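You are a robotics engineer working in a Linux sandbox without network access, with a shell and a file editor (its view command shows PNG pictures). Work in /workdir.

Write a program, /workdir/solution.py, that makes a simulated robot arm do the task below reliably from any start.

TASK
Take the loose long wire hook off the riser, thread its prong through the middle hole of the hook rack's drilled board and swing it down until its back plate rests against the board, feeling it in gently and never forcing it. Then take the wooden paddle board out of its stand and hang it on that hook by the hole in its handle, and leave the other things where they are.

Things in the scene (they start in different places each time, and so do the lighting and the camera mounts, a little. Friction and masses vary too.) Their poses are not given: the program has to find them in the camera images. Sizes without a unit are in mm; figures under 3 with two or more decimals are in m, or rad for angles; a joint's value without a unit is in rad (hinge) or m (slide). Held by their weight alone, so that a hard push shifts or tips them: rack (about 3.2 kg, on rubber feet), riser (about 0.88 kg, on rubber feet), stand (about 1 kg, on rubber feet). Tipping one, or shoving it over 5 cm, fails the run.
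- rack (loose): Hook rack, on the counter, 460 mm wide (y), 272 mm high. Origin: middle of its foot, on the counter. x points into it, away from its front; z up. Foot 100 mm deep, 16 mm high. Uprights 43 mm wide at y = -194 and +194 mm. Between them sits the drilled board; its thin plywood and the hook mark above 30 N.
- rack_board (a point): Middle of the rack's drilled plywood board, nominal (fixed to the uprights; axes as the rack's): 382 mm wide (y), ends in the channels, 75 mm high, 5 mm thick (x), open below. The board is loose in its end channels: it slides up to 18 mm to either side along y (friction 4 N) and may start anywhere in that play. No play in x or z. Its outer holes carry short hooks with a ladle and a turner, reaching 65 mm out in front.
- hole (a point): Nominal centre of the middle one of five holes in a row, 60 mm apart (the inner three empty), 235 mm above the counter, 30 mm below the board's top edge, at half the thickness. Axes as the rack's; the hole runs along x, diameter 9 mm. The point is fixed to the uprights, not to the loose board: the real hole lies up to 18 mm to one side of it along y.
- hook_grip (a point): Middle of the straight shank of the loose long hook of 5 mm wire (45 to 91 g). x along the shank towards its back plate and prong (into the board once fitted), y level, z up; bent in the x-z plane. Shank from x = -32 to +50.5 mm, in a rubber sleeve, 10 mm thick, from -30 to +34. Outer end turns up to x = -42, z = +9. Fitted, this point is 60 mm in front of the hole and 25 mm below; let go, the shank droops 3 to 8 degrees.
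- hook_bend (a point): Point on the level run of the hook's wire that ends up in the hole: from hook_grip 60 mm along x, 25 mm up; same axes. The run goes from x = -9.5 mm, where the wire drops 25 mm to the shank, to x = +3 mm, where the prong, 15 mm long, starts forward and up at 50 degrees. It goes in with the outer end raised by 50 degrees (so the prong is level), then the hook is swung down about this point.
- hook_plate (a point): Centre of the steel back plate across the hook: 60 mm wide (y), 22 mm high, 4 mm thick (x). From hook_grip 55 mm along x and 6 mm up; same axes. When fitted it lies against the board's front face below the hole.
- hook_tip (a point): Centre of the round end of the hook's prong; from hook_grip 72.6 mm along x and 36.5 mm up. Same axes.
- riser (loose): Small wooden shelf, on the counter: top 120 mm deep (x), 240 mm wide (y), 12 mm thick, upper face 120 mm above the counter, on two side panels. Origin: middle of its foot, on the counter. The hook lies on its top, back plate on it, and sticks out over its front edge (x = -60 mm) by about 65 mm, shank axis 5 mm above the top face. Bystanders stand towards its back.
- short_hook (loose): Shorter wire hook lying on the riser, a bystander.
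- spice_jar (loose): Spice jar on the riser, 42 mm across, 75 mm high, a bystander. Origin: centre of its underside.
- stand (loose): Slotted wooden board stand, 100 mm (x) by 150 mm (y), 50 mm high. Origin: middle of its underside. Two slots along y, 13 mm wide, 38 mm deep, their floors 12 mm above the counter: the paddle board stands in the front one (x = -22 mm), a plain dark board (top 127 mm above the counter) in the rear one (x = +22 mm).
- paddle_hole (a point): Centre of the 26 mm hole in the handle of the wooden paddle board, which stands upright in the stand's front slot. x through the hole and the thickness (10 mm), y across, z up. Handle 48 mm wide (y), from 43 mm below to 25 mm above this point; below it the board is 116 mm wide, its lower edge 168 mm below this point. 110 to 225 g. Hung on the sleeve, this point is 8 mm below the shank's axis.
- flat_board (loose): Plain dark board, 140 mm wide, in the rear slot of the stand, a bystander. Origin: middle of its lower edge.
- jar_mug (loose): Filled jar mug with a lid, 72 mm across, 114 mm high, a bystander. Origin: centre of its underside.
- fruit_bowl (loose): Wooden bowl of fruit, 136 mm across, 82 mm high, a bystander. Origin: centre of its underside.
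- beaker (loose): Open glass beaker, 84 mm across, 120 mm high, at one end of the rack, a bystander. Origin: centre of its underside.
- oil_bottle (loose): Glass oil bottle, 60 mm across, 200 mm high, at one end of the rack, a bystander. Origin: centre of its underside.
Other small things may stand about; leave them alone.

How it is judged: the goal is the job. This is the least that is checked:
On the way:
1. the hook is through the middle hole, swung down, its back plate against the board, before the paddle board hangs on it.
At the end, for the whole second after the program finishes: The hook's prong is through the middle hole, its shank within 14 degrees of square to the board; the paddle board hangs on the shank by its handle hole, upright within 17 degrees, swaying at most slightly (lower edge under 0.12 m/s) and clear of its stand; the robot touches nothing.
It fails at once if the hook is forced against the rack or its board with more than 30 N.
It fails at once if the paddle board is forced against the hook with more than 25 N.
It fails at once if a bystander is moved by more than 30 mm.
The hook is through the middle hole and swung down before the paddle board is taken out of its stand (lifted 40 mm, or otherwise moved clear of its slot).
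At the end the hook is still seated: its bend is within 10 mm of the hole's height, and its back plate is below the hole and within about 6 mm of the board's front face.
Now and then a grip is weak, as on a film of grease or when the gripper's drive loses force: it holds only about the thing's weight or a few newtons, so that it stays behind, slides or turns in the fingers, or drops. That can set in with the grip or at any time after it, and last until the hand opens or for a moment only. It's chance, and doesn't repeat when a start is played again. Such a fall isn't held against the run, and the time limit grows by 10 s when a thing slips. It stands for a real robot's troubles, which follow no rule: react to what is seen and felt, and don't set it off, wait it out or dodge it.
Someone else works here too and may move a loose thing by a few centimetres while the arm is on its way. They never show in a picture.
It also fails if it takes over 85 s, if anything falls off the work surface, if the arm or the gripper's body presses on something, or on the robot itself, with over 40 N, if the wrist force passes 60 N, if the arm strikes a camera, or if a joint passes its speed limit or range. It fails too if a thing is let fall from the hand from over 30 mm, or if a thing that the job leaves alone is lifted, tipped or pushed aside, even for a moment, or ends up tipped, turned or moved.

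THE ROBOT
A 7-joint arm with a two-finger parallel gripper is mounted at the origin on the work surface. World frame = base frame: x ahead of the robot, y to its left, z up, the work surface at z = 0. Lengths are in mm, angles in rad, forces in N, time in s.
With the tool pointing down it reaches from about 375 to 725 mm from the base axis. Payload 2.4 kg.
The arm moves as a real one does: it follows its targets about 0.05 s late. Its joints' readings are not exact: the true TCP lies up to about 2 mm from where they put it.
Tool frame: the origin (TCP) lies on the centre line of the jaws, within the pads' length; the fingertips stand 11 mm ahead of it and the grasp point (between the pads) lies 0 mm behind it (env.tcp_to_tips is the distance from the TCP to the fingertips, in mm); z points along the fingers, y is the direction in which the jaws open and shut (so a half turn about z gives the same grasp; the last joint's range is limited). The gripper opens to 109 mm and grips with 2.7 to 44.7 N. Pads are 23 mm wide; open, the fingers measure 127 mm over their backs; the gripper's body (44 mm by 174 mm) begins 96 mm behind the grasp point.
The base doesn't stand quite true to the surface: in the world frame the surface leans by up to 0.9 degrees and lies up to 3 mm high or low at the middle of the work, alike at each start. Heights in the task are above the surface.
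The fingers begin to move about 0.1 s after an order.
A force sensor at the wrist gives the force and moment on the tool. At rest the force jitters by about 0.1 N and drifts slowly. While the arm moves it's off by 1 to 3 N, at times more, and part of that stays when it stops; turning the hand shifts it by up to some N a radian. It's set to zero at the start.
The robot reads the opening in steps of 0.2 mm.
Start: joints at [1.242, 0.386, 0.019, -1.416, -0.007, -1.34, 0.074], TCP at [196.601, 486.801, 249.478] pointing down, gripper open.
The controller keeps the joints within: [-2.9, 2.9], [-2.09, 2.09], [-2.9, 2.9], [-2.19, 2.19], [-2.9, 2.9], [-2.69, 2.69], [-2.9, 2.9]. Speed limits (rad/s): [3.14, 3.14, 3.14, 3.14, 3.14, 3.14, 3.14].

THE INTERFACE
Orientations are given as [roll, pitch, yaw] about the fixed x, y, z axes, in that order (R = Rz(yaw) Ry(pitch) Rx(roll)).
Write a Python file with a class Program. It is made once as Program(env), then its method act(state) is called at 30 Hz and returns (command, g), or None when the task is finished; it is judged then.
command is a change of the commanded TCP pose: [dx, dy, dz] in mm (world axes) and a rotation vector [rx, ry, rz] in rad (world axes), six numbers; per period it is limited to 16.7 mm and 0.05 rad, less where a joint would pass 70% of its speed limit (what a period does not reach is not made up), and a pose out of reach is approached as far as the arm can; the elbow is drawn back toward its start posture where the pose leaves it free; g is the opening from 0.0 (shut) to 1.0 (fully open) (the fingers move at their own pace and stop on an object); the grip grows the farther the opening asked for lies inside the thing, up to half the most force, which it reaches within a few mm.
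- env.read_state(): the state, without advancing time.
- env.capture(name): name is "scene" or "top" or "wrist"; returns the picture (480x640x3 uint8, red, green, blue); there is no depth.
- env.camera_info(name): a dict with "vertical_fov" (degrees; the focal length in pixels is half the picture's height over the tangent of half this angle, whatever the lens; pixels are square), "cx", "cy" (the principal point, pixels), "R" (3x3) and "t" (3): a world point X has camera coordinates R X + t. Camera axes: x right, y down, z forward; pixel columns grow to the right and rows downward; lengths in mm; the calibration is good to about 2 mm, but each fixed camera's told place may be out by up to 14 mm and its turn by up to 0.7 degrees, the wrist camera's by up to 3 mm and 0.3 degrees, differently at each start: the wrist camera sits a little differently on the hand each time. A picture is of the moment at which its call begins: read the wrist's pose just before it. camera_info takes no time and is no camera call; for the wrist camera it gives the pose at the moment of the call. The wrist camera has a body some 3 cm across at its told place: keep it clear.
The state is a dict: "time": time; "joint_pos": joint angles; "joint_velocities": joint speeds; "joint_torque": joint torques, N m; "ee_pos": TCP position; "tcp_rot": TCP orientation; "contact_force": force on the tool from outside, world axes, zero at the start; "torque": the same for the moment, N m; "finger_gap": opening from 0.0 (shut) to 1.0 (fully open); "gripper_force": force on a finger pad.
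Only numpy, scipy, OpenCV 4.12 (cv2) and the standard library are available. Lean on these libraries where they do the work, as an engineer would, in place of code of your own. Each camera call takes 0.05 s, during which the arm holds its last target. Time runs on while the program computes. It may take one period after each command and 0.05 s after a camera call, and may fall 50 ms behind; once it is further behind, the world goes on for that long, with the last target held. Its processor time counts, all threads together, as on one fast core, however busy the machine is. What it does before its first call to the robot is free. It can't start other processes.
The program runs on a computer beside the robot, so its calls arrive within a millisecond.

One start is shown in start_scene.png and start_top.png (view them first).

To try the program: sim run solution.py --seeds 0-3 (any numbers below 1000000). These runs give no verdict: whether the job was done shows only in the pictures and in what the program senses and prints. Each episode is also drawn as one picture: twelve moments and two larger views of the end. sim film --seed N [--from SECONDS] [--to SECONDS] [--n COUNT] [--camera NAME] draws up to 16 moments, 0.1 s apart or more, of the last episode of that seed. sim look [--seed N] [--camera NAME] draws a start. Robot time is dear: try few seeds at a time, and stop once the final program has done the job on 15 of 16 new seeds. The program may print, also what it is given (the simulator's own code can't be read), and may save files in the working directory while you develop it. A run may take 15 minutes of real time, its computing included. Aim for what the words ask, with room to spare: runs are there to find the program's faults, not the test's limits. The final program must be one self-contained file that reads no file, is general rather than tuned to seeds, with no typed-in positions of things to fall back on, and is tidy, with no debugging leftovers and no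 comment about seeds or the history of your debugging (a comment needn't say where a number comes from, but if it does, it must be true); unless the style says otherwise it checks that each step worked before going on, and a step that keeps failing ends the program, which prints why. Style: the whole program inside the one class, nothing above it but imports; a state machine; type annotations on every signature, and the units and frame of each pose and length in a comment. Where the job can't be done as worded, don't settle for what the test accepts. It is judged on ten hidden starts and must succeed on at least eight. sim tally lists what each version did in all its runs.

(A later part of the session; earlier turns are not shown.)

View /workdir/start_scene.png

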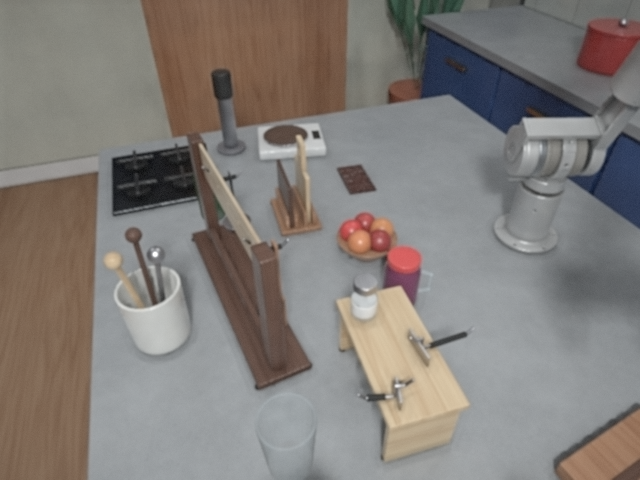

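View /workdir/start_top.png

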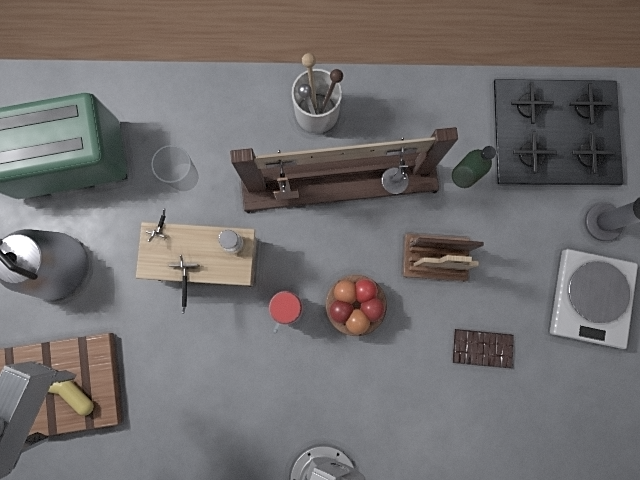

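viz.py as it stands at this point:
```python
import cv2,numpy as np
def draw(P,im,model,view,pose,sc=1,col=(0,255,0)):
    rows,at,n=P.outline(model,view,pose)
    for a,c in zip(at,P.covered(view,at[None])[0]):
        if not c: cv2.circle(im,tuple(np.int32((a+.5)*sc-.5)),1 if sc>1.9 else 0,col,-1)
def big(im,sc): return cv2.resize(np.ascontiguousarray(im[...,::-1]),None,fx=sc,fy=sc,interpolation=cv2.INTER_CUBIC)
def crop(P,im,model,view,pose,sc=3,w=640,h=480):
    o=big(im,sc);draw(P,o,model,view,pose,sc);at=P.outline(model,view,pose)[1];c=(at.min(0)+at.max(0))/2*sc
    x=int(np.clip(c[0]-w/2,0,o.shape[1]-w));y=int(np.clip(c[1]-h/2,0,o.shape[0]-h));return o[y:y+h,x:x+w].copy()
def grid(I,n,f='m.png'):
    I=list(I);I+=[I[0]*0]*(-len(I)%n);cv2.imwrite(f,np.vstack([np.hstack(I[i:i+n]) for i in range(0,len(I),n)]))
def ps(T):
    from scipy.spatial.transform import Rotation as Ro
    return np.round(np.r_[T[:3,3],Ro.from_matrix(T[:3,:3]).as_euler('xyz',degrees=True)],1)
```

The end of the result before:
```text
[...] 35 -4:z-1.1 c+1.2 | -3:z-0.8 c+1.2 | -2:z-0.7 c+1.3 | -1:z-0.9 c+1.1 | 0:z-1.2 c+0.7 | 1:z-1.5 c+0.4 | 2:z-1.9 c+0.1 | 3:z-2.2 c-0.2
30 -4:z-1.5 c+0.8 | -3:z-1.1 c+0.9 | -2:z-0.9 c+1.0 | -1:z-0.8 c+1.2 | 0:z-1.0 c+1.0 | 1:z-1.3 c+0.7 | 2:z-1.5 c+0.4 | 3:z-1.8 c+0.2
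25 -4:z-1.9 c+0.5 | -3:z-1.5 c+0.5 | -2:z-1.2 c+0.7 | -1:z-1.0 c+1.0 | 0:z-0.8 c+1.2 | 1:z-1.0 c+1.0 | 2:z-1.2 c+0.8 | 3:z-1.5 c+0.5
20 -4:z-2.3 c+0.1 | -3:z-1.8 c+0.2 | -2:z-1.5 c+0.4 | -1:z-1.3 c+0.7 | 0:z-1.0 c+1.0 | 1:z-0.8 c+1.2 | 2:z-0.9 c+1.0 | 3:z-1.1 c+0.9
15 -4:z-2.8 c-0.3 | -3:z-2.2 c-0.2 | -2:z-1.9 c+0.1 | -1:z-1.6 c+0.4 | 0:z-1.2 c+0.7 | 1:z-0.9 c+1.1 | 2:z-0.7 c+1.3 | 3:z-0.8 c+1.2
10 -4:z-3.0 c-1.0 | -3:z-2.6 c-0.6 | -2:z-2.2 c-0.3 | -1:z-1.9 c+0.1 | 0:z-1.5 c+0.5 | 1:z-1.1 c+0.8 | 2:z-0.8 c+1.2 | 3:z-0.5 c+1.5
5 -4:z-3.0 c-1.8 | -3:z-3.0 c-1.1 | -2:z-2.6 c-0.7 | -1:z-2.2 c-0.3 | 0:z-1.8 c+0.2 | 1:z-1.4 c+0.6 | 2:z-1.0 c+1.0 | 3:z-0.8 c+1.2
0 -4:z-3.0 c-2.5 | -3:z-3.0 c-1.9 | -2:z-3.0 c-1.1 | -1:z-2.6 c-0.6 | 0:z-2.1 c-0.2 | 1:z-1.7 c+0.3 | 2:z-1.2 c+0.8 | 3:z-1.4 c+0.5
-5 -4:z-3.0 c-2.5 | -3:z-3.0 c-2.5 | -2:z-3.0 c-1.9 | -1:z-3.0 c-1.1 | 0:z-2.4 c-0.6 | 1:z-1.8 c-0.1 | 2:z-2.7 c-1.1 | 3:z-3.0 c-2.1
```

```bash
cd /workdir; cat > src/b_const.py <<'E'

    # Hook frame, mm: ends of the wire, and the corner between the level run and the prong.
    TIP, OUTER_END, CORNER = (72.6, 0, 36.5), (-42, 0, 9), (63, 0, 25)
    # Tool frame, mm: full opening, and edges of the fingers that the wrist camera sees.
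    OPENING, PAD_END, PAD_REAR, FINGER_FRONT = 109.0, 10.0, -11.5, 11.5
    # The arm, mm: shoulder (world), wrist centre (tool frame), usable distance between the two.
    SHOULDER, WRIST, SPAN = (0, 0, 226), (0, 0, -328), (400, 790)
    WORK_AREA = (250, 800, -500, 500)  # world x0, x1, y0, y1, mm
    YAWS = np.radians(np.arange(-24, 25, 2))  # headings at which the furniture is looked for
    TRAVEL_HEIGHT = 290  # world z of the empty hand on long moves, mm
    PERIOD = 1 / 30
    MAX_TRIES = 5

    # ------------------------------------------------------------------ state machine

    def __init__(self, env: Any) -> None:
        cv2.setNumThreads(1)
        self.env = env
        self.state = env.read_state()
        self.goal = self.tool_pose(self.state)  # where the TCP is meant to be
        self.recent_goals = deque([self.goal] * 2, maxlen=2)
        self.forces = deque([np.zeros(3)], maxlen=6)  # latest wrist forces, world axes
        self.opening = 1.0
        self.eye_error = np.zeros(3)  # true minus told place of the wrist camera, tool frame, mm
        self.riser = self.hook = self.board = self.paddle = np.eye(4)  # latest known poses
        self.held = np.eye(4)  # pose of the thing in the fingers, tool frame
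        self.views: list[Program.View] = []  # pictures of the thing being approached
        # The force sensor's reading without contact is offset + tool rotation @ turning.
        self.bias_offset, self.bias_turning = np.zeros(3), np.zeros(3)
        self.machine = self.run()

    def act(self, state: dict) -> Optional[tuple[np.ndarray, float]]:
        self.state = state
        self.forces.append(np.asarray(state["contact_force"]))
        command = next(self.machine, None)
        return None if command is None else (command, self.opening)

    def run(self) -> Step:
        """Each state is a method that acts, checks the result and returns the next state."""
        state, visits = self.survey, {}
        while state is not None:
            visits[state] = visits.get(state, 0) + 1
            if visits[state] > self.MAX_TRIES:
                state = self.give_up(f"{state.__name__} keeps failing")
            else:
                state = yield from state()

    def report(self, text: str) -> None:
        print(f"{self.state['time']:5.1f} s: {text}")

    def give_up(self, why: str) -> None:
        self.report(f"giving up: {why}")
E
cat > src/e_motion.py <<'E'

    def locate(self, model: Model, pose: np.ndarray, spread: Sequence[float], turn: float,
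               coarse: Optional[Model] = None) -> Optional[np.ndarray]:
        """Find a standing thing near a pose (+-turn in yaw) in a new wrist picture.

        Earlier pictures join the fit as long as they agree, that is, unless it has been moved.
        """
        view, coarse = self.look(), coarse or model
        starts = self.search(coarse, view, pose, (54, 54, 0, 0, 0, turn), (3, 3, 1, 1, 1, turn / 4))
        found = self.fit(model, [view], starts[0], spread)
        if self.support(model, view, found) < 0.5:
            self.views = []
            return None
        if np.linalg.norm(self.twist(pose, found)[:2]) > 7:
            self.views = []
        self.views = self.views[-2:] + [view]
        if len(self.views) > 1:
            found = self.fit(model, self.views, found, spread)
        return found

    # ------------------------------------------------------------------ motion and touch

    def send(self, goal: np.ndarray) -> np.ndarray:
        """The command that leads to a new goal and works off part of the tracking error."""
        def change(a: np.ndarray, b: np.ndarray) -> np.ndarray:
            return np.r_[b[:3, 3] - a[:3, 3], Rotation.from_matrix(b[:3, :3] @ a[:3, :3].T).as_rotvec()]

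        actual = self.tool_pose(self.state)
        error = np.mean([change(actual, past) for past in self.recent_goals], axis=0)
        command = change(self.goal, goal) + 0.1 * error
        self.recent_goals.append(self.goal)
        self.goal = goal
        return command

    def pause(self, seconds: float) -> Step:
        for _ in range(round(seconds / self.PERIOD)):
            yield self.send(self.goal)

    def settle(self, tolerance: float = 0.5) -> Step:
        """Wait, for a second at most, until the TCP rests within a tolerance (mm) of the goal."""
        calm = 0
        for _ in range(30):
            yield self.send(self.goal)
            near = np.linalg.norm(self.state["ee_pos"] - self.goal[:3, 3]) < tolerance
            calm = calm + 1 if near else 0
            if calm >= 4:
                break

    def move(self, *stops: np.ndarray, speed: float = 350, limit: float = 15) -> Step:
        """Move through TCP poses, rounding the corners, at a peak speed in mm/s.

        Backs off and returns False if the force changes by more than the limit.
        """
        legs, start, begin = [], self.goal, 0.0
        for a, b in zip((start,) + stops, stops):
            offset = b[:3, 3] - a[:3, 3]
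            turn = Rotation.from_matrix(b[:3, :3] @ a[:3, :3].T).as_rotvec()
            distance, angle = np.linalg.norm(offset), np.linalg.norm(turn)
            duration = max(1.875 * distance / speed, 0.075 * np.sqrt(distance), 1.9 * angle,
                           1.4 * np.sqrt(angle), 0.2)
            if legs:
                begin -= 0.4 * min(duration, legs[-1][1])
            legs.append((begin, duration, offset, turn))
            begin += duration
        before, trail = np.mean(self.forces, axis=0), [start]
        for now in np.arange(self.PERIOD, begin + self.PERIOD, self.PERIOD):
            goal = start.copy()
            for t0, duration, offset, turn in legs:
                u = np.clip((now - t0) / duration, 0, 1)
                u = u ** 3 * (10 - 15 * u + 6 * u * u)
                goal[:3, 3] += u * offset
                goal[:3, :3] = Rotation.from_rotvec(u * turn).as_matrix() @ goal[:3, :3]
            trail.append(goal)
            yield self.send(goal)
            if np.linalg.norm(self.forces[-1] - before) > limit:
                self.report("met something on the way")
                for goal in trail[:-12:-1]:
                    yield self.send(goal)
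                return False
        return True

    def travel(self, target: np.ndarray) -> Step:
        """Take the empty hand over everything to a pose, in an arc round the base."""
        ends = [self.goal.copy(), target.copy()]
        for end in ends:
            end[2, 3] = max(end[2, 3], self.TRAVEL_HEIGHT)
        middle = ends[0] @ self.shift(self.twist(*ends) / 2)
        middle[:2, 3] *= max(1, 470 / np.linalg.norm(middle[:2, 3]))
        far = np.linalg.norm(self.twist(*ends)[:3]) > 450
        return (yield from self.move(ends[0], *([middle] if far else []), ends[1], target))

    def set_gap(self, gap: float) -> Step:
        """Order a finger gap (mm) and wait until the fingers stand still."""
        self.opening = gap / self.OPENING
        yield from self.pause(0.2)
        for _ in range(40):
            before = self.gap()
            yield from self.pause(0.067)
            if abs(self.gap() - before) < 0.3:
                break

    def gap(self) -> float:
        return self.state["finger_gap"] * self.OPENING

    def span(self, tool: np.ndarray) -> float:
        """Distance from shoulder to wrist centre (mm) with the TCP at a pose."""
        return float(np.linalg.norm(self.place(tool, self.WRIST) - self.SHOULDER))

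    def hand(self, at: Sequence[float], tilt: float) -> np.ndarray:
        """A TCP pose in a thing's frame: pointing down, tilted towards +x, camera ahead."""
        return self.pose(at, pitch=-tilt, roll=np.pi)

    def level(self, pose: np.ndarray) -> np.ndarray:
        return self.pose(pose[:3, 3], self.yaw_of(pose))

    def tilt_for(self, thing: np.ndarray, at: Sequence[float], wanted: float) -> float:
        """The tilt nearest to the wanted one that does not fold the arm too far."""
        while wanted > 0 and self.span(thing @ self.hand(at, wanted)) < self.SPAN[0]:
            wanted -= self.DEG
        return wanted

    def tare(self, other: Optional[tuple[np.ndarray, np.ndarray]] = None) -> tuple[np.ndarray, np.ndarray]:
        """Take the present force as zero. Returns it with the tool's rotation.

        Given such a pair from another rotation, also learns how the zero shifts as the hand turns.
        """
        force, rot = np.mean(self.forces, axis=0), self.goal[:3, :3]
        if other is not None:
            self.bias_turning = np.linalg.lstsq(rot - other[1], force - other[0], rcond=0.2)[0]
        self.bias_offset = force - rot @ self.bias_turning
        return force, rot

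    def contact(self, frame: np.ndarray) -> np.ndarray:
        """The contact force on the tool in a frame's axes."""
        force = (self.forces[-1] + self.forces[-2]) / 2
        return frame[:3, :3].T @ (force - self.bias_offset - self.goal[:3, :3] @ self.bias_turning)

    def feel(self, frame: np.ndarray, path: Callable[[float], np.ndarray], seconds: float,
             give: np.ndarray, room: Sequence[float], limit: float, patience: int = 12) -> Step:
        """Lead the held thing along path(0..1), given in a frame, giving way to contact.

        give (mm, the frame's axes) is added to the path and is updated in place, within +-room.
        The advance slows as the force nears the limit and ends after some periods at it.
        Returns how far along the path it got.
        """
        done, stuck, to_tool = 0.0, 0, np.linalg.inv(self.held)
        while done < 1 and stuck < patience and self.gap() > 4:
            force = self.contact(frame)
            size = np.linalg.norm(force)
            push = self.unit(force) * max(size - 1.2, 0)
            give[:] = np.clip(give + np.clip(0.05 * push, -0.3, 0.3), np.negative(room), room)
            pace = np.clip(1.6 * (1 - size / limit), -1, 1)
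            stuck = stuck + 1 if pace < 0.3 else max(stuck - 1, 0)
            done = min(done + pace * self.PERIOD / seconds, 1)
            yield self.send(frame @ self.pose(give) @ path(done) @ to_tool)
        return done
E
cat > src/f_states.py <<'E'

    # ------------------------------------------------------------------ states

    def survey(self) -> Step:
        """Calibrate the wrist camera on the fingers and find the things from above."""
        view = self.from_hand(self.look())
        view = view._replace(hidden=np.zeros_like(view.hidden))
        start = self.search(self.finger_model, view, np.eye(4), (5, 5, 4, 0, 0, 0), (1, 1, 2, 1, 1, 1))[0]
        fingers = self.fit(self.finger_model, [view], start, (4, 4, 4, 1e-4, 1e-4, 1e-4), np.eye(4))
        if self.support(self.finger_model, view, fingers) > 0.7:
            self.eye_error = self.eye_error - fingers[:3, 3]
        top = self.look("top")
        riser, board = self.spot_riser(top), self.spot_board(top)
        hook = None if riser is None else self.spot_hook(top, riser)
        paddle = self.spot_paddle(top)
        if hook is None or board is None or paddle is None:
            self.report("hook, rack or stand not seen from above")
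            yield from self.pause(0.3)
            return self.survey
        self.riser, self.hook, self.board, self.paddle = riser, hook, board, paddle
        return self.pick_hook

    def approach(self, model: Model, thing: np.ndarray, grip: Sequence[float], tilt: float,
                 gap: float, spread: Sequence[float]) -> Step:
        """Bring the open fingers (gap, mm) round a thing, measuring it on the way down.

        grip is the TCP's place in the thing's frame. Returns the thing's pose, or None.
        """
        self.views, self.opening = [], 1.0
        hand = self.hand(grip, self.tilt_for(self.level(thing), grip, tilt))
        aside = -np.sign(thing[1, 3]) * 35
        if not (yield from self.travel(self.level(thing) @ self.pose((15, aside, 85)) @ hand)):
            return None
        for above in (45, 0, 0, 0):
            yield from self.settle(1.0 if above else 0.5)
            seen = self.locate(model, thing, spread, 0.25)
            if seen is None:
                return None
            thing = seen
            hand = self.hand(grip, self.tilt_for(self.level(thing), grip, tilt))
            target = self.level(thing) @ self.pose((0, 0, above)) @ hand
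            off = self.twist(self.goal, target)
            if not above and np.linalg.norm(off[:3]) < 4:
                yield from self.move(target)
                return thing
            if not above and len(self.views) == 1:
                target = self.pose((0, 0, 45)) @ target
                yield from self.move(self.pose((0, 0, target[2, 3] - self.goal[2, 3])) @ self.goal)
            elif not above:
                self.opening = gap / self.OPENING
            if not (yield from self.move(target, speed=200 if above else 100, limit=8)):
                return None
        return None

    def measure_held(self, model: Model, reach: Sequence[float], spread: Sequence[float]) -> Optional[np.ndarray]:
        """Measure the thing in the fingers again. Returns how it has slipped (twist), or None."""
        view = self.from_hand(self.look())
        poses = [self.fit(model, [view], self.held, spread)]
        start = self.search(model, view, self.held, reach, (2, 1, 3, 1, 0.05, 1))[0]
        poses.append(self.fit(model, [view], start, spread))
        supports = [self.support(model, view, pose) for pose in poses]
        best = int(supports[1] > supports[0] + 0.08)
        if self.gap() < 4 or supports[best] < 0.45:
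            return None
        slip, self.held = self.twist(self.held, poses[best]), poses[best]
        return slip

    def hook_is_held(self) -> bool:
        slip = self.measure_held(self.hook_model, (12, 0, 9, 0, 0.5, 0), (1, 1, 0.7, 0.03, 0.02, 0.02))
        return slip is not None and abs(slip[4]) < 0.1

    def paddle_is_held(self) -> bool:
        slip = self.measure_held(self.paddle_model, (8, 0, 21, 0, 0.2, 0), (1, 1, 1, 0.02, 0.03, 0.03))
        return slip is not None and abs(slip[2]) < 5

    def pick_hook(self) -> Step:
        """Grip the sleeve, lift the hook a little and see that it has come along."""
        hook = yield from self.approach(self.hook_model, self.hook, (-3, 0, -1), 30 * self.DEG, 60,
                                        (20, 20, 5, 0.015, 0.015, 0.2))
        if hook is None:
            return self.give_up("no hook")
        self.hook = hook
        yield from self.set_gap(0)
        self.held = np.linalg.inv(self.tool_pose(self.state)) @ hook
        self.held[1, 3] = 0
        self.hook_is_held()
        yield from self.move(self.pose((0, 0, 20)) @ self.goal, speed=100)
        yield from self.pause(0.15)
        if not self.hook_is_held():
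            return self.give_up("slip")
        return self.carry_hook

    def carry_hook(self) -> Step:
        """Take the hook to the rack and find the holes from the front."""
        board = self.level(self.board)
        at = (-130, 25, 10)
        front = board @ self.hand(at, self.tilt_for(board, at, 38 * self.DEG))
        clear = self.goal.copy()
        clear[2, 3] = front[2, 3] - 20
        yield from self.move(clear, front)
        yield from self.settle(1.0)
        self.views = []
        board = self.locate(self.board_model, board, (20, 20, 4, 0.01, 0.01, 0.1), 0.12, self.rack_model)
        if not self.hook_is_held():
            return self.give_up("slip")
        if board is None:
            return self.give_up("no board")
        self.board = board
        return self.thread_hook

    def hook_in_hole(self, raised: float, back: float = 0) -> np.ndarray:
        """The hook's pose in the board frame with its outer end raised by an angle.

        The wire keeps the most room in the hole; back (mm) draws it out along the prong.
        """
        corner = self.pose((3 - 8 * raised, 0, -0.7), pitch=raised)
        prong = self.unit(np.subtract(self.TIP, self.CORNER))
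        return corner @ self.pose(-back * prong - self.CORNER)

    def thread_hook(self) -> Step:
        """Raise the outer end, measure the board again from there and feel the prong in."""
        level_zero = self.tare()
        board, raised, to_tool = self.level(self.board), 50 * self.DEG, np.linalg.inv(self.held)
        while raised > 35 * self.DEG and self.span(board @ self.hook_in_hole(raised) @ to_tool) > self.SPAN[1]:
            raised -= self.DEG
        front_view = self.views[-1]
        self.views = []
        for offset in ((-25, -25, 15), (-8, 0, 0)):
            yield from self.move(self.level(self.board) @ self.pose(offset) @ self.hook_in_hole(raised, 20) @ to_tool)
            yield from self.settle()
            self.views.append(self.look())
            self.board = self.fit(self.board_model, [front_view] + self.views, self.board, (5, 5, 5, 0.01, 0.01, 0.05))
        if not self.hook_is_held():
            return self.give_up("slip")
        board, to_tool = self.level(self.board), np.linalg.inv(self.held)
        for dy, dz in ((0, 0), (0, 3), (0, -3), (3, 0), (-3, 0), (0, 6), (0, -6)):
            give = np.array([0.0, dy, dz])
            yield from self.move(board @ self.pose(give) @ self.hook_in_hole(raised, 20) @ to_tool)
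            yield from self.settle()
            self.tare(level_zero)
            done = yield from self.feel(board, lambda u: self.hook_in_hole(raised, 20 * (1 - u)), 2.2, give, (0, 8, 8), 5)
            if done > 0.75:
                self.raised, self.give = raised, give
                return self.swing_hook
            yield from self.move(board @ self.pose(give) @ self.hook_in_hole(raised, 20) @ to_tool)
        return self.give_up("no hole")

    def swing_hook(self) -> Step:
        """Swing the hook down about its bend until the back plate touches, and let go."""
        board, give = self.level(self.board), self.give
        done = yield from self.feel(board, lambda u: self.hook_in_hole(self.raised * (1 - u)), 3.5, give, (6, 10, 10), 8, 30)
        if done < 0.8:
            return self.give_up("swing stuck")
        seat = self.hook_in_hole(self.raised * (1 - done))
        yield from self.feel(board, lambda u: self.pose((5 * u, 0, 0)) @ seat @ self.pose(give * 0), 1.0, give, (abs(give[0]), 10, 10), 3, 4)
        self.hook = self.tool_pose(self.state) @ self.held
        yield from self.set_gap(45)
        self.opening = 0.8
        yield from self.move(self.pose((-25, 0, 40)) @ self.goal, speed=150)
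        yield from self.settle(1.0)
        self.views = []
        hook = self.locate(self.fitted_hook_model, self.hook @ self.pose((0, 0, -6), pitch=-0.09), (10, 10, 3, 0.03, 0.04, 0.1), 0.1)
        if hook is None:
            return self.give_up("hook not seated")
        self.hook = hook
        return self.pick_paddle

    def pick_paddle(self) -> Step:
        """Grip the handle by its edges, lift it a little and see that it has come along."""
        paddle = yield from self.approach(self.paddle_model, self.paddle, (2, 0, -14), 30 * self.DEG, 90,
                                          (20, 20, 5, 0.015, 0.03, 0.2))
        if paddle is None:
            return self.give_up("no paddle")
        self.paddle = paddle
        yield from self.set_gap(0)
        self.held = np.linalg.inv(self.tool_pose(self.state)) @ paddle
        self.held[1, 3] = 0
        self.paddle_is_held()
        yield from self.move(self.pose(20 * paddle[:3, 2]) @ self.goal, speed=100)
        yield from self.pause(0.15)
        if not self.paddle_is_held():
            return self.give_up("slip")
        return self.hang_paddle

    def hang_paddle(self) -> Step:
        def ahead(offset: Sequence[float]) -> np.ndarray:
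            return self.pose(self.place(self.hook, (-44, 0, 6)), self.yaw_of(self.hook)) @ self.pose(offset) @ np.linalg.inv(self.held)

        side = np.sign(self.paddle[1, 3] - self.hook[1, 3])
        clear = self.pose(105 * self.paddle[:3, 2]) @ self.goal
        yield from self.move(clear, ahead((-40, side * 45, 90)))
        self.views = []
        for offset in ((-25, 0, 30), (-14, 0, 0), None):
            yield from self.settle(1.0)
            hook = self.locate(self.fitted_hook_model, self.hook, (10, 10, 3, 0.03, 0.04, 0.1), 0.1)
            if hook is None or not self.paddle_is_held():
                return self.give_up("hook or paddle lost")
            self.hook = hook
            yield from self.move(ahead(offset or (-10, 0, 0)), speed=200, limit=7)
        yield from self.settle()
        self.tare()
        frame, give = self.level(self.hook), np.zeros(3)
        rel = np.linalg.inv(frame) @ self.hook

        def along(u: float) -> np.ndarray:
            x = -54 + 56 * u
            return self.pose(self.place(rel, (x, 0, np.interp(x, (-42, -28), (6, 1)))))

        done = yield from self.feel(frame, along, 2.5, give, (0, 8, 8), 5)
        if done < 0.8:
            return self.give_up("paddle stuck")
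        yield from self.feel(frame, lambda u: self.pose((0, 0, -14 * u)) @ along(done), 1.2, give, (0, 8, abs(give[2])), 2.5, 3)
        self.paddle = self.tool_pose(self.state) @ self.held
        yield from self.set_gap(80)
        yield from self.move(self.pose((-30, 0, 60)) @ self.goal, speed=150)
        yield from self.settle(1.0)
        self.views = []
        self.locate(self.paddle_model, self.paddle, (10, 10, 3, 0.03, 0.04, 0.1), 0.1)
        self.report("done")
        return None
E
cat > src/z_debug.py <<'E'


import pickle, time as _t
np.set_printoptions(precision=2, suppress=True, linewidth=170)
def ps(T):
    return None if T is None else np.round(np.r_[T[:3,3],Rotation.from_matrix(T[:3,:3]).as_euler('xyz',degrees=True)],1)
Base = Program
class Program(Base):
    def __init__(s, env):
        s.pics=[]; s.log=[]; s.fits=[]; s.ids={}; s.key=int(abs(env.camera_info('top')['t'][0])*1e4); s.phase=''
        print('key', s.key); super().__init__(env)
    def make_view(s, c, p, i, st):
        v=super().make_view(c,p,i,st); s.pics.append((c,p,i,st)); s.ids[id(v.feat)]=len(s.pics)-1; return v
    def fit(s, m, views, pose, spread, prior=None):
        r=super().fit(m,views,pose,spread,prior); s.fits.append((m.__name__,[s.ids[id(v.feat)] for v in views],r,views[-1].proj,views[-1].eye,s.state['time'])); return r
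    def locate(s, m, pose, *a, **k):
        r=super().locate(m,pose,*a,**k)
        s.report(f'  locate {m.__name__} {ps(r)} n={len(s.views)} sup={[round(s.support(m,v,r),2) for v in s.views] if r is not None else None}'); return r
    def measure_held(s, m, *a, **k):
        r=super().measure_held(m,*a,**k)
        s.report(f'  held {ps(s.held)} slip={None if r is None else np.r_[r[:3],np.degrees(r[3:])].round(1)} gap={s.gap():.1f} gf={s.state["gripper_force"]:.1f}'); return r
    def feel(s, frame, path, seconds, give, *a, **k):
        s.phase='feel'; s.fr=frame; s.pk=0
        r=yield from super().feel(frame,path,seconds,give,*a,**k); s.phase=''
        s.report(f'  feel done={r:.2f} give={give} peak={s.pk:.1f} F={s.contact(frame)} frame={ps(frame)}'); return r
    def act(s, st):
        try: r=super().act(st)
        except Exception:
            import traceback; print(traceback.format_exc()); r=None
        F=s.contact(s.fr) if s.phase else np.zeros(3)
        if s.phase: s.pk=max(s.pk,np.linalg.norm(F))
        s.log.append((st,s.goal,F,s.opening))
        if r is None or (st['time']>83 and len(s.log)%60==0): pickle.dump((s.log,s.pics,s.fits,s.eye_error),open(f'd/r_{s.key}.pkl','wb'))
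        return r
E
cat > build.sh <<'E'
cd /workdir; cat src/a_head.py src/b_const.py src/f_states.py src/e_motion.py src/d_find.py src/c_vision.py > solution.py; cat solution.py src/z_debug.py > dev.py
E
cat > plot.py <<'E'
import pickle,sys,cv2,numpy as np
log=pickle.load(open(f'd/r_{sys.argv[1]}.pkl','rb'))[0]
t=np.array([x[0]['time'] for x in log]);t0,t1=(float(sys.argv[2]),float(sys.argv[3])) if len(sys.argv)>2 else (0,t[-1])
G=np.array([x[1][:3,3] for x in log]);Gd=(np.roll(G,2,0)+np.roll(G,3,0))/2
rows=[('err x25',np.array([x[0]['ee_pos'] for x in log])-Gd,25),('rawF x12',np.array([x[0]['contact_force'] for x in log]),12),('F x12',np.array([x[2] for x in log]),12),('vel x10',np.gradient(G,axis=0),10),('gap,gf,q4',np.array([[x[0]['finger_gap']*109,x[0]['gripper_force']*4,x[0]['joint_pos'][3]*50] for x in log]),1)]
im=np.full((1250,1900,3),255,np.uint8);X=(t-t0)/(t1-t0)*1900
for s in range(int(t0),int(t1)+1):
    x=int((s-t0)/(t1-t0)*1900);cv2.line(im,(x,0),(x,1250),(225,225,225));cv2.putText(im,str(s),(x,1245),0,.4,0)
for k,(n,d,sc) in enumerate(rows):
  cv2.line(im,(0,125+250*k),(1900,125+250*k),(0,0,0));cv2.putText(im,n,(0,20+250*k),0,.6,0)
  for j,c in enumerate([(0,0,255),(0,160,0),(255,0,0)]): cv2.polylines(im,[np.int32(np.c_[X,125+250*k-np.clip(d[:,j]*sc,-140,140)])],False,c)
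cv2.imwrite('p.png',im)
E
cat > show.py <<'E'
import pickle,sys,cv2,numpy as np
from solution import Program
from viz import *
P=Program.__new__(Program);log,pics,fits,P.eye_error=pickle.load(open(f'd/r_{sys.argv[1]}.pkl','rb'))
t0,t1=(float(sys.argv[2]),float(sys.argv[3])) if len(sys.argv)>2 else (0,999)
O=[];sc=float(sys.argv[4]) if len(sys.argv)>4 else 1
for k,p in enumerate(pics):
    if not t0<=p[3]['time']<=t1: continue
    o=big(p[1],sc);F=[f for f in fits if f[1][-1]==k]
    for name in {f[0] for f in F}:
        f=[f for f in F if f[0]==name][-1];v=P.make_view(*p)._replace(proj=f[3],eye=f[4]);draw(P,o,getattr(P,name),v,f[2],sc)
    if sc>1: x=int(300*sc-320);y=int(200*sc-240);o=o[y:y+480,x:x+640].copy()
    cv2.putText(o,f"{k} t={p[3]['time']:.1f}",(5,20),0,.7,(0,0,255),2);O.append(o if len(sys.argv)>2 else cv2.resize(o,(384,288),interpolation=cv2.INTER_AREA))
grid(O,3 if len(sys.argv)>2 else 5)
E
sh build.sh; sim run dev.py --seeds 0
```

```text
seed 0: ran (45.55 s, 0.55 s of it while the program computed)
  peaks (forces smoothed over 0.04 s; joint_speed as a share of its limit): {'wrist_N': 4.42, 'joint_speed': 0.73}
  printed:
    key 58303
      5.3 s:   locate hook_model [ 418.4 -277.4  121.8    0.3   -0.8    1.2] n=1 sup=[0.89]
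      6.7 s:   locate hook_model [ 418.6 -277.4  122.6    0.5   -1.3    1.2] n=2 sup=[0.86, 0.96]
      7.7 s:   locate hook_model [ 418.7 -277.6  122.6    0.9   -1.9    1.2] n=3 sup=[0.82, 0.94, 0.78]
      8.6 s:   held [  3.5  -0.    0.3 179.6 -27.6   0.3] slip=[ 0.   0.   0.3 -1.  -0.5 -0.3] gap=9.4 gf=22.3
      9.1 s:   held [  3.6  -0.1   0.3 179.7 -28.    0.3] slip=[0.1 0.1 0.1 0.1 0.4 0. ] gap=9.4 gf=22.3
     12.1 s:   locate board_model [670.8  -5.9 231.8   0.4  -0.9  -6.6] n=1 sup=[0.96]
     12.1 s:   held [   3.5   -0.2    0.2 -179.9  -27.6    0.3] slip=[-0.1  0.1  0.   0.4 -0.4  0. ] gap=9.4 gf=22.3
     16.3 s:   held [   4.    -0.3    0.  -179.5  -27.9    0.3] slip=[0.3 0.1 0.4 0.4 0.3 0. ] gap=9.4 gf=22.3
     19.9 s:   feel done=1.00 give=[ 0. -0.  0.] peak=1.3 F=[-0.07 -0.03  0.25] frame=[669.9  -5.7 232.9   0.    0.   -6.9]
     23.4 s:   feel done=1.00 give=[0.01 0.01 0.23] peak=2.3 F=[-0.25  0.17  0.22] frame=[669.9  -5.7 232.9   0.    0.   -6.9]
     23.8 s:   feel done=0.26 give=[-0.01  0.03  0.22] peak=2.7 F=[-2.56  0.55 -0.  ] frame=[669.9  -5.7 232.9   0.    0.   -6.9]
     25.3 s:   locate fitted_hook_model [610.4   1.6 197.4   2.1  -7.4  -7. ] n=1 sup=[0.87]
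     27.9 s:   locate paddle_model [474.5 293.4 175.2   0.2   1.4   6.5] n=1 sup=[0.75]
     29.4 s:   locate paddle_model [475.  290.5 178.4  -0.8   1.2   6.5] n=2 sup=[0.87, 0.53]
     30.7 s:   locate paddle_model [476.3 285.8 178.4   0.3  -0.2   5.8] n=3 sup=[0.41, 0.65, 0.82]
     31.7 s:   locate paddle_model [477.4 285.9 177.8   0.6  -2.5   6. ] n=3 sup=[0.67, 0.82, 0.83]
     32.5 s:   held [   3.9   -0.   -14.  -179.1  -31.    -0.6] slip=[-1.6  0.   0.1  0.   3.5  0.4] gap=47.9 gf=22.3
     33.1 s:   held [   4.     0.1  -14.  -179.1  -30.9   -0.4] slip=[ 0.1 -0.2  0.1  0.1 -0.  -0.2] gap=47.9 gf=22.3
     35.6 s:   locate fitted_hook_model [613.4  -0.1 189.1   1.5  -9.3  -6.2] n=1 sup=[0.89]
     35.6 s:   held [   3.    -0.4  -13.4 -178.6  -31.4   -0.2] slip=[-0.5  0.5 -1.1  0.6  0.5 -0.2] gap=47.9 gf=22.3
     37.3 s:   locate fitted_hook_model [612.9   0.5 191.4  -0.2  -8.5  -6.9] n=2 sup=[0.84, 0.91]
     37.3 s:   held [   2.9   -0.4  -12.7 -178.6  -31.1   -0.6] slip=[ 0.3  0.  -0.7 -0.3 -0.3  0.4] gap=47.9 gf=22.3
     38.2 s:   locate fitted_hook_model [612.6   0.5 192.9   0.3  -8.6  -6.9] n=3 sup=[0.82, 0.9, 0.89]
     38.2 s:   held [   2.7   -0.4  -12.2 -178.8  -31.1   -0.7] slip=[-0.   0.  -0.5 -0.2  0.   0. ] gap=47.9 gf=22.3
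     41.9 s:   feel done=1.00 give=[0. 0. 0.] peak=0.7 F=[ 0.23 -0.22  0.12] frame=[612.6   0.5 192.9   0.    0.   -6.9]
     42.6 s:   feel done=0.46 give=[ 0.   -0.03  0.  ] peak=3.0 F=[-0.26 -0.31  2.96] frame=[612.6   0.5 192.9   0.    0.   -6.9]
     44.1 s:   locate paddle_model [614.9   0.9 189.4   0.4  -1.2  -7.9] n=1 sup=[0.8]
     44.1 s: done
seed 0 drawn, picture: /workdir/pics/film_13_0.png
1 run
```

```bash
cd /workdir; python3 plot.py 58303; python3 show.py 58303
```

View /workdir/pics/film_13_0.png

View /workdir/m.png

View /workdir/p.png

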